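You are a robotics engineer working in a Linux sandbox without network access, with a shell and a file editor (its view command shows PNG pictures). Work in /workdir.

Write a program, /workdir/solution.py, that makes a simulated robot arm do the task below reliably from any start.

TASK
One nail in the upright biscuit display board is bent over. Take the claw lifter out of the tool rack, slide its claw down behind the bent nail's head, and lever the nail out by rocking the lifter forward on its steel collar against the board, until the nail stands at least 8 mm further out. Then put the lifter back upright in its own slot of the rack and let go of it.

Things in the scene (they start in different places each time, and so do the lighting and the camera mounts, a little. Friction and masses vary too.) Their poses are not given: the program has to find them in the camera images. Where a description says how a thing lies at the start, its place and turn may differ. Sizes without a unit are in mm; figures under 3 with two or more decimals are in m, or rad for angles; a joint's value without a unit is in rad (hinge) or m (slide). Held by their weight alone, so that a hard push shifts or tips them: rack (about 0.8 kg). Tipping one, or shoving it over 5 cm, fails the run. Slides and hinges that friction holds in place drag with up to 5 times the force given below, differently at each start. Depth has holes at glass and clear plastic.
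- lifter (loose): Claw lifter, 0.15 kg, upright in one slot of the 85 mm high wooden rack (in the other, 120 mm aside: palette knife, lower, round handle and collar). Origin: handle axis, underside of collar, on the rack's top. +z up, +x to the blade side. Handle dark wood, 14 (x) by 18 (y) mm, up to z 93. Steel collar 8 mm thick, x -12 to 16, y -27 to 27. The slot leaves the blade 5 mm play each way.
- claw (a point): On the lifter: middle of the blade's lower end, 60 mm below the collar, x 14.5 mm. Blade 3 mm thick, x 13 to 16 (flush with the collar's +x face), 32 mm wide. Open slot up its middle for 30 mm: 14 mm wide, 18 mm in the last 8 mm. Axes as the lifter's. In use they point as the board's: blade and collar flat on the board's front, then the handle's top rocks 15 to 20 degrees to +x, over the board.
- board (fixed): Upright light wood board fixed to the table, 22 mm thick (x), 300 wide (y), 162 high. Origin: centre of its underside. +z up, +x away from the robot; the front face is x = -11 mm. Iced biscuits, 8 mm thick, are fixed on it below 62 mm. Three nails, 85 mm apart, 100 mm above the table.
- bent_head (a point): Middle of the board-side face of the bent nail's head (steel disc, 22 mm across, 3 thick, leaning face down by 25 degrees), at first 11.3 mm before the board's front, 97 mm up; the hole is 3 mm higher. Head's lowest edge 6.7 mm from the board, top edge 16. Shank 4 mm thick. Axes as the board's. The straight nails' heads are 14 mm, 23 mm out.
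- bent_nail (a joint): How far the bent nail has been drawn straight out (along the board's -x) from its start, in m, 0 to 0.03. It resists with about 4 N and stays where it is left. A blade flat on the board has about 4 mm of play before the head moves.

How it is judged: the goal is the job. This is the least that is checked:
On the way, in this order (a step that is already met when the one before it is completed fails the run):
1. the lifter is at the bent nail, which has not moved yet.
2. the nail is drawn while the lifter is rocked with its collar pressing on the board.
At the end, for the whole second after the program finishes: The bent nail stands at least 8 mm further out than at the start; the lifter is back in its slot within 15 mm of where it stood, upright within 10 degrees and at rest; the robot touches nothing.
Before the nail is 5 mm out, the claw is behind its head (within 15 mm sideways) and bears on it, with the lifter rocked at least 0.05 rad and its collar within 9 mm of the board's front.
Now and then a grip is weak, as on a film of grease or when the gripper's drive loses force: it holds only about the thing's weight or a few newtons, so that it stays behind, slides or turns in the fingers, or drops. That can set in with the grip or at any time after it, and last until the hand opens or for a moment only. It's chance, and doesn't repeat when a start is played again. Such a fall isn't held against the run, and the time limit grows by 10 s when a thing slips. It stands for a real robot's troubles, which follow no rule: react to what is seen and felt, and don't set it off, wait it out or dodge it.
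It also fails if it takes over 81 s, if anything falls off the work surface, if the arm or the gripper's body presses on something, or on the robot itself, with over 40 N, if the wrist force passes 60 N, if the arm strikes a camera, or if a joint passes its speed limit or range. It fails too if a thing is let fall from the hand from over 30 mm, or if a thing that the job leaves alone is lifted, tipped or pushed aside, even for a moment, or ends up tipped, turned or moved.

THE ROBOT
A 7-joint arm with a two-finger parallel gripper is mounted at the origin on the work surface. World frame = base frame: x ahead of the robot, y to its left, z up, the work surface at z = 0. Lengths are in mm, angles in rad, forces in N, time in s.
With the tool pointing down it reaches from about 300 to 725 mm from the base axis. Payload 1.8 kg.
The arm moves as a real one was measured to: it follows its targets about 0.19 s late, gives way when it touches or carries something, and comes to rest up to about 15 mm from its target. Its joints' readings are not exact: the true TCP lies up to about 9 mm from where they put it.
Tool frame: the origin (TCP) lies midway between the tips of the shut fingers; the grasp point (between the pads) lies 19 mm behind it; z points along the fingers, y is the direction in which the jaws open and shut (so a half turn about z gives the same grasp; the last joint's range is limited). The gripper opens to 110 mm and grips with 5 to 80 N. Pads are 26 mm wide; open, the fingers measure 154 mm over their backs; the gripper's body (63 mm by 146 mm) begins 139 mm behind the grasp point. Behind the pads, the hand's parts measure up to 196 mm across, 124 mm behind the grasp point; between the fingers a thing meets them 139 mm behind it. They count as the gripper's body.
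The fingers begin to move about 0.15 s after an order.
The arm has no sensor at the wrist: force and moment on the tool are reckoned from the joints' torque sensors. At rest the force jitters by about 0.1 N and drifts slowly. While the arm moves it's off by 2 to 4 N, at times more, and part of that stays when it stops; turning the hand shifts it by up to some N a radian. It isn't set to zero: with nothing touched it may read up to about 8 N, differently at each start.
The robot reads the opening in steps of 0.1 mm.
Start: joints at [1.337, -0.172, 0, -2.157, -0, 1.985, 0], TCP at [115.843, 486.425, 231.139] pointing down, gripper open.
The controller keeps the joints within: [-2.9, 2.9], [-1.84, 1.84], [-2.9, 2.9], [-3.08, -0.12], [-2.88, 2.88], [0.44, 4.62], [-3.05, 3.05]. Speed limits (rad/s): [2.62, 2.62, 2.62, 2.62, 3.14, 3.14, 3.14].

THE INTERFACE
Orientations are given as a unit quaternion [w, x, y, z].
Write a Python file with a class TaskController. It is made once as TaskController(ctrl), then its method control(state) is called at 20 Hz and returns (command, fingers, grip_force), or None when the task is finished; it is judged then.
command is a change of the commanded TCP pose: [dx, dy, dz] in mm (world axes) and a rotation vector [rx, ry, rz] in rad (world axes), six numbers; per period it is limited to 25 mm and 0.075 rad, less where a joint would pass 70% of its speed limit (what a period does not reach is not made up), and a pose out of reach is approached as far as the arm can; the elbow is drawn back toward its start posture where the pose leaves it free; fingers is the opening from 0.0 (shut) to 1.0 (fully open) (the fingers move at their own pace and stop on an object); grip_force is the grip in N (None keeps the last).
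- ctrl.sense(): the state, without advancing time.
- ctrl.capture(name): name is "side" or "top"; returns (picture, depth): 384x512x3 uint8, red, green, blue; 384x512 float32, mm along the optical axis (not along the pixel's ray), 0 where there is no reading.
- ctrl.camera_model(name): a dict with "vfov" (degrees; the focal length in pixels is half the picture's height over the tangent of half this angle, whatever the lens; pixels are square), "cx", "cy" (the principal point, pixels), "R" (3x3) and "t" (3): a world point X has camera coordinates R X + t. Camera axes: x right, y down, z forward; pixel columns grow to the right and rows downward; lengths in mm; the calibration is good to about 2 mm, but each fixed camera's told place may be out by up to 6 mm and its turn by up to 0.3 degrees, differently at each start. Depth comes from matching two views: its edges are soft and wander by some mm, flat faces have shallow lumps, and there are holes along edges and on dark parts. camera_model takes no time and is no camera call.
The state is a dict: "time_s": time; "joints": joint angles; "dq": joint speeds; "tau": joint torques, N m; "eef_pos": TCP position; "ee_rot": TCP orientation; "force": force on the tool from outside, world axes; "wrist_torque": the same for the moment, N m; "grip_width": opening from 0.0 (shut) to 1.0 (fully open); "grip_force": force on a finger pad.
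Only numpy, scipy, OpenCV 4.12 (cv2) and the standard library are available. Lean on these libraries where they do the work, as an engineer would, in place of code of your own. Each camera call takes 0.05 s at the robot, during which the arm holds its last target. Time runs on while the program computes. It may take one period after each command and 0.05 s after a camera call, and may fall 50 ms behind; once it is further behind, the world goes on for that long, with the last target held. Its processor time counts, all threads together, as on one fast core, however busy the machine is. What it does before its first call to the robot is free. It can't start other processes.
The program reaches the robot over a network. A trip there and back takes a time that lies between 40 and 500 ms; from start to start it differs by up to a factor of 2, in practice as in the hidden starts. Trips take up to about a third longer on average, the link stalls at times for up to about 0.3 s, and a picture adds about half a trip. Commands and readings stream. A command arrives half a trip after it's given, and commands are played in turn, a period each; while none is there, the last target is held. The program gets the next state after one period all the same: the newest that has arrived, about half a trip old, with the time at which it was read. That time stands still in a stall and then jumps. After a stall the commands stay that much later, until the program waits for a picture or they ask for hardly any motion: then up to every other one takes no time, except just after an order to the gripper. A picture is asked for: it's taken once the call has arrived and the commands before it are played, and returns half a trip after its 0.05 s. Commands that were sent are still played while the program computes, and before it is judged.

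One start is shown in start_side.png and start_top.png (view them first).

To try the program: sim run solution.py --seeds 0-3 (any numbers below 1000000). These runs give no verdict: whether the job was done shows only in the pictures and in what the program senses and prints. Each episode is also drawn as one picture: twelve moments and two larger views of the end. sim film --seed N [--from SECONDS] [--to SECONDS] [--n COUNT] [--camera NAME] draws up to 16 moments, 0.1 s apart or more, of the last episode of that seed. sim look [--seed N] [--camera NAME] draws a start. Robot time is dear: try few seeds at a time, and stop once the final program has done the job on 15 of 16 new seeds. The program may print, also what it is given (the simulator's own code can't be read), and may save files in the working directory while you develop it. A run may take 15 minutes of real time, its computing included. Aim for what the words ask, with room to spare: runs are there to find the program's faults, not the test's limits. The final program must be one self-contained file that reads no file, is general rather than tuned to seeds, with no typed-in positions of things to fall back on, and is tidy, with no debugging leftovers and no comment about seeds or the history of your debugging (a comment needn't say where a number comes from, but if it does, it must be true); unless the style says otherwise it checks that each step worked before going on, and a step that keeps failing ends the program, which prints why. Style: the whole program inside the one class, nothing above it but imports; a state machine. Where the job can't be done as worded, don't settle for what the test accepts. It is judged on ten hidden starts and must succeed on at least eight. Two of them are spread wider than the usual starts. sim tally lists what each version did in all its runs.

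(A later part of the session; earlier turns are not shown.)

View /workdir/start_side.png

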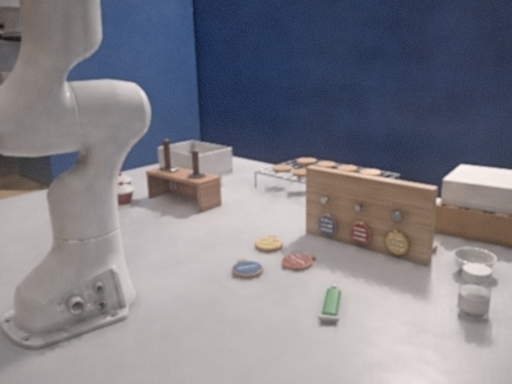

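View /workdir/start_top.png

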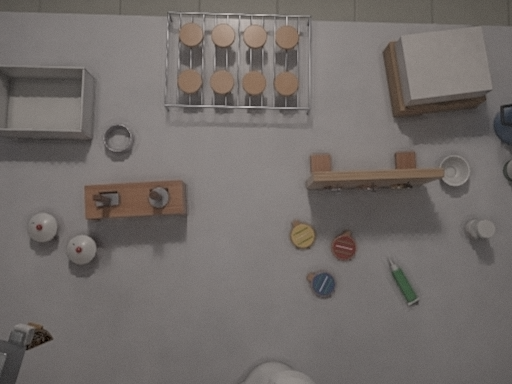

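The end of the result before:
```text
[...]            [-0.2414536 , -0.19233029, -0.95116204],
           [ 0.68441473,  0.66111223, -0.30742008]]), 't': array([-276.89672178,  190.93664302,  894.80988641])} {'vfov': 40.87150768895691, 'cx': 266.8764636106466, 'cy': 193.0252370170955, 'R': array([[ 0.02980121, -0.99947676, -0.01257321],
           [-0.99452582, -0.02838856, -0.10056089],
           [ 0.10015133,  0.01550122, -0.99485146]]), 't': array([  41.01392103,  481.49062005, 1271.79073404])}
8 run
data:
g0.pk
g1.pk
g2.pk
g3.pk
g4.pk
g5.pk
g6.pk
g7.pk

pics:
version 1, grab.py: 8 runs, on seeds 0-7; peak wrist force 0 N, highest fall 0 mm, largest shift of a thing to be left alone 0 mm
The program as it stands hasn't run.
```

```bash
cd /workdir; cat > v.py <<'E'
import pickle,numpy as np,cv2
D=[pickle.load(open('data/g%d.pk'%k,'rb')) for k in range(8)]
for n in('side','top'):
    ims=[d[n][0][0][:,:,::-1] for d in D]
    cv2.imwrite('m_%s.png'%n,np.vstack([np.hstack(ims[i:i+3]+[ims[0]*0]*(3-len(ims[i:i+3]))) for i in(0,3,6)]))
d=D[0]
out=[]
for n in('side','top'):
    im,dep=d[n][0]
    m=d[n+'_m'];print(n,-m['R'].T@m['t'])
    f=192/np.tan(np.radians(m['vfov']/2))
    v,u=np.mgrid[:384,:512]
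    P=(np.stack([(u-m['cx'])/f*dep,(v-m['cy'])/f*dep,dep],-1)-m['t'])@m['R']
    c=cv2.applyColorMap(np.clip((P[...,2]+10)/200*255,0,255).astype('uint8'),cv2.COLORMAP_TURBO);c[dep==0]=0
    out.append(cv2.resize(c,None,fx=2,fy=2,interpolation=0))
    print(np.std(d[n][1][1]-dep,where=(dep>0)&(d[n][1][1]>0)),np.median(abs(d[n][1][1]-dep)), np.std(d[n][1][0].astype(float)-im))
cv2.imwrite('h.png',np.vstack(out))
E
python3 v.py
```

View /workdir/m_side.png

View /workdir/m_top.png

View /workdir/h.png

```text
side [-357.38647034 -751.3976708   428.50701272]
11.586607 3.4188843 2.7582468947055934
top [ 370.970787     33.80150676 1309.1020217 ]
5.88811 3.1420898 2.673143221142838
```

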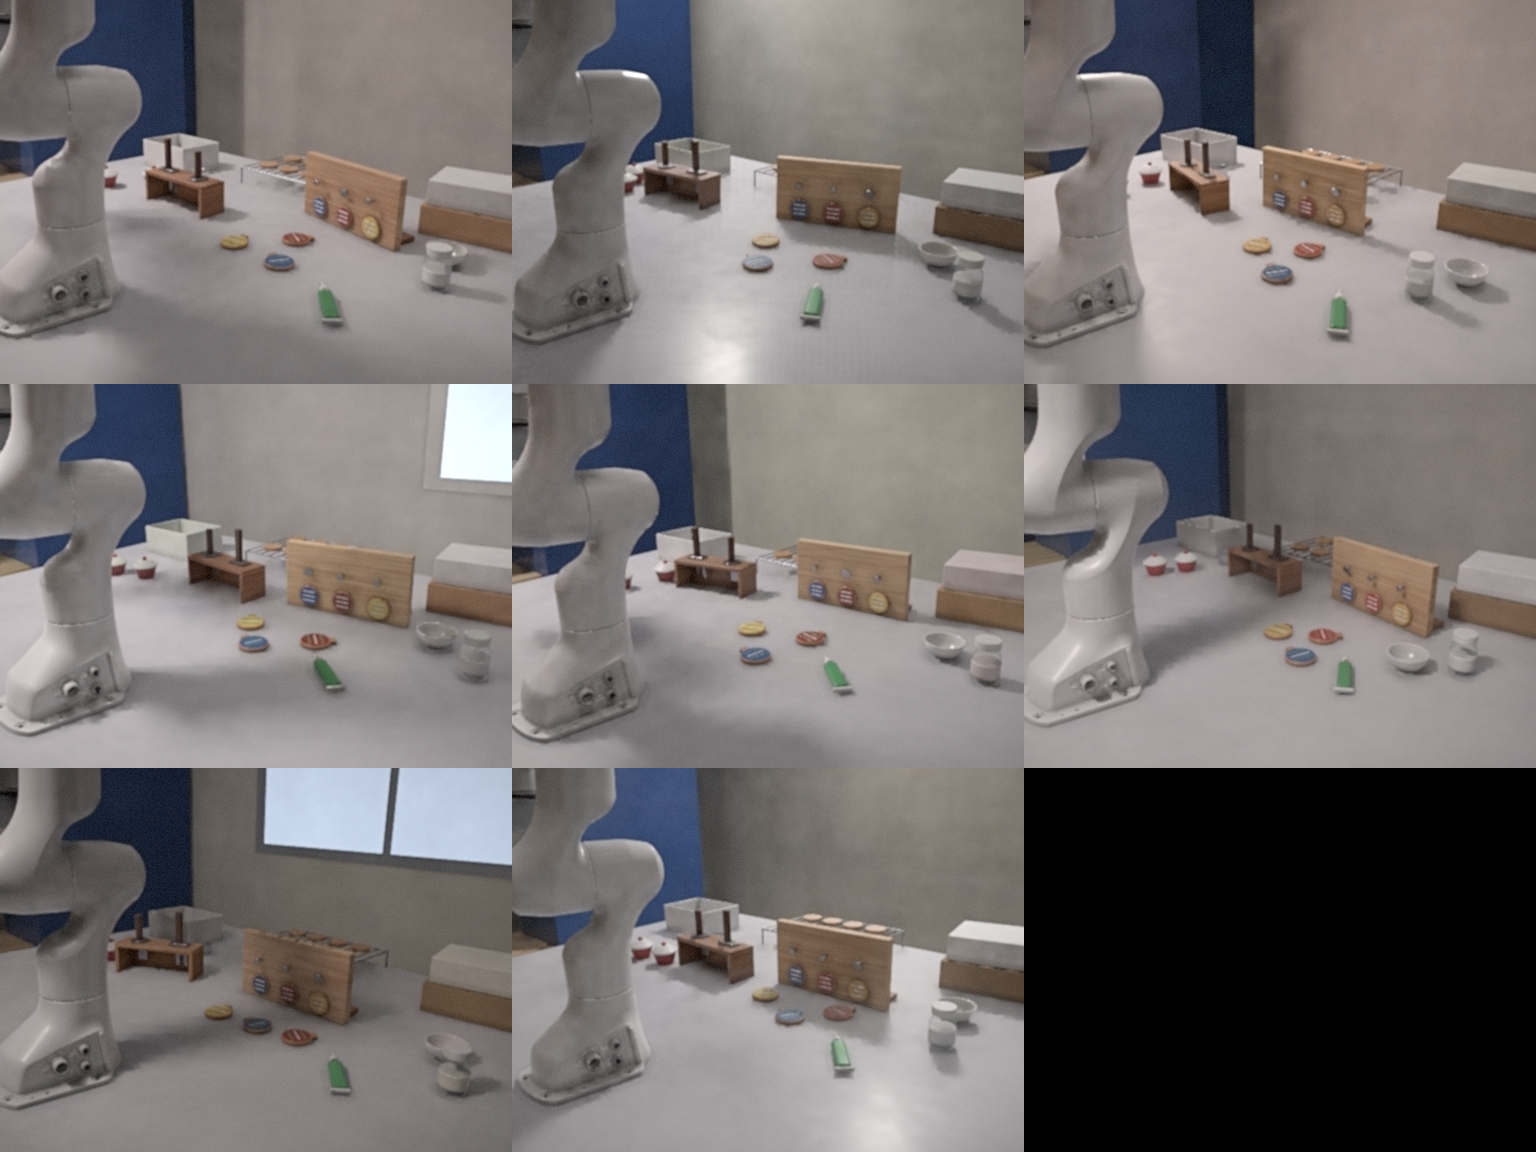

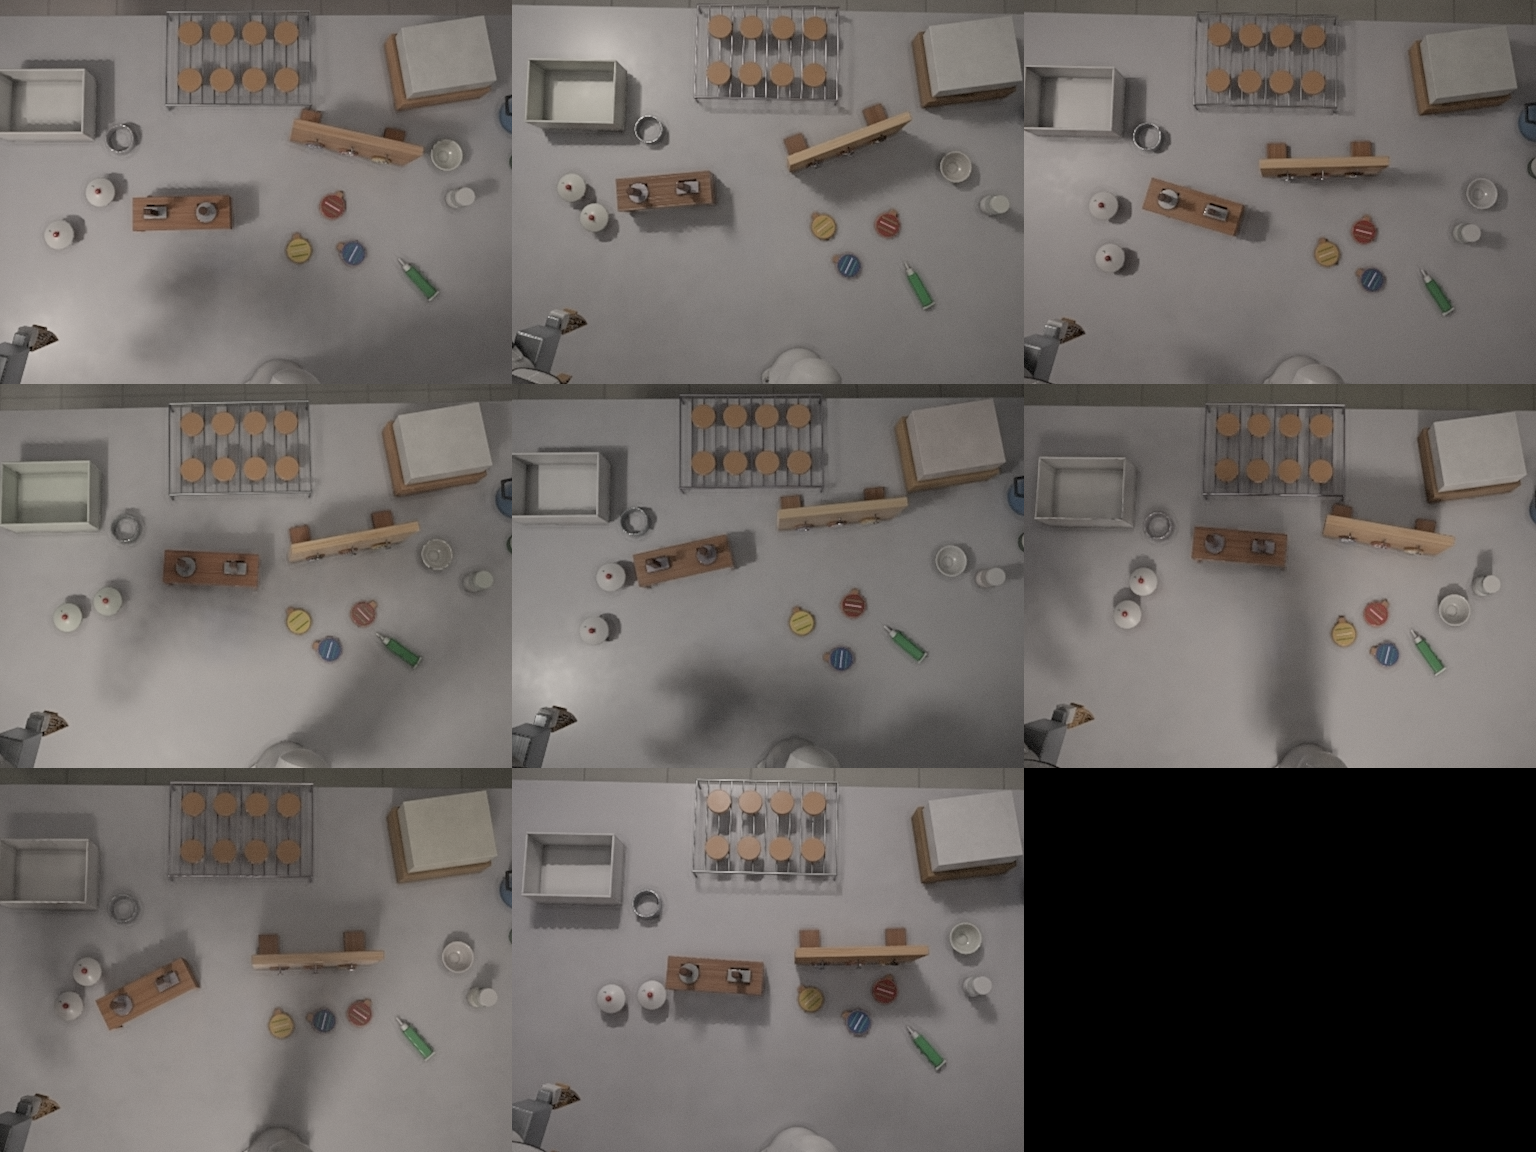

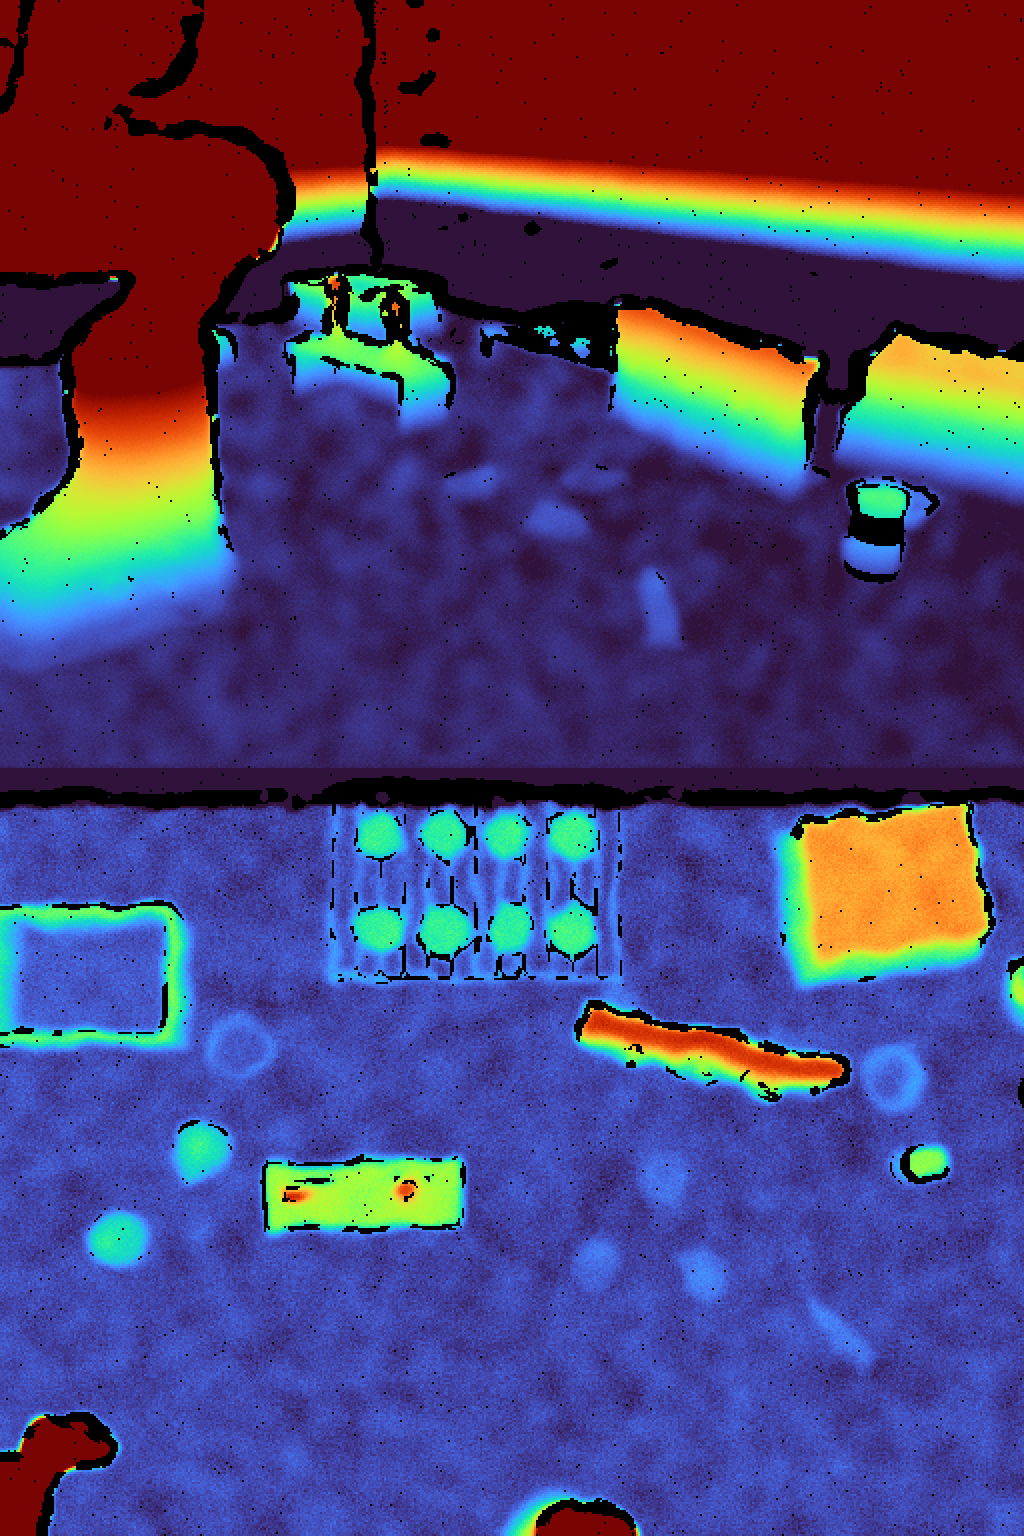

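```bash
cd /workdir; cat > v.py <<'E'
import pickle,numpy as np,cv2
D=[pickle.load(open('data/g%d.pk'%k,'rb')) for k in range(8)]
def crop(d,n,c,w,h,s):
    im=np.mean([x[0] for x in d[n]],0)[:,:,::-1]
    im=im[c[1]-h//2:c[1]+h//2,c[0]-w//2:c[0]+w//2]
    im=im*255/np.percentile(im,99.5)
    return cv2.resize(np.clip(im,0,255).astype('uint8'),None,fx=s,fy=s,interpolation=cv2.INTER_CUBIC)
sb=[(355,200),(326,195),(292,190),(350,198),(342,194),(362,200),(298,208),(322,196)]
sr=[(185,178),(170,175),(175,175),(226,180),(203,180),(240,178),(160,178),(203,178)]
tb=[(355,143),(336,143),(300,168),(355,157),(330,130),(365,150),(318,192),(348,187)]
tr=[(182,212),(152,192),(170,206),(210,184),(172,178),(215,163),(148,225),(203,207)]
def g(L):return np.vstack([np.hstack(L[i:i+2]) for i in range(0,8,2)])
cv2.imwrite('a.png',g([crop(d,'side',c,140,70,6) for d,c in zip(D,sb)]))
cv2.imwrite('b.png',g([crop(d,'side',c,110,80,6) for d,c in zip(D,sr)]))
cv2.imwrite('c.png',g([crop(d,'top',c,140,64,6) for d,c in zip(D,tb)]))
cv2.imwrite('d.png',g([crop(d,'top',c,116,64,7) for d,c in zip(D,tr)]))
E
python3 v.py
```

View /workdir/a.png

View /workdir/b.png

View /workdir/c.png

View /workdir/d.png

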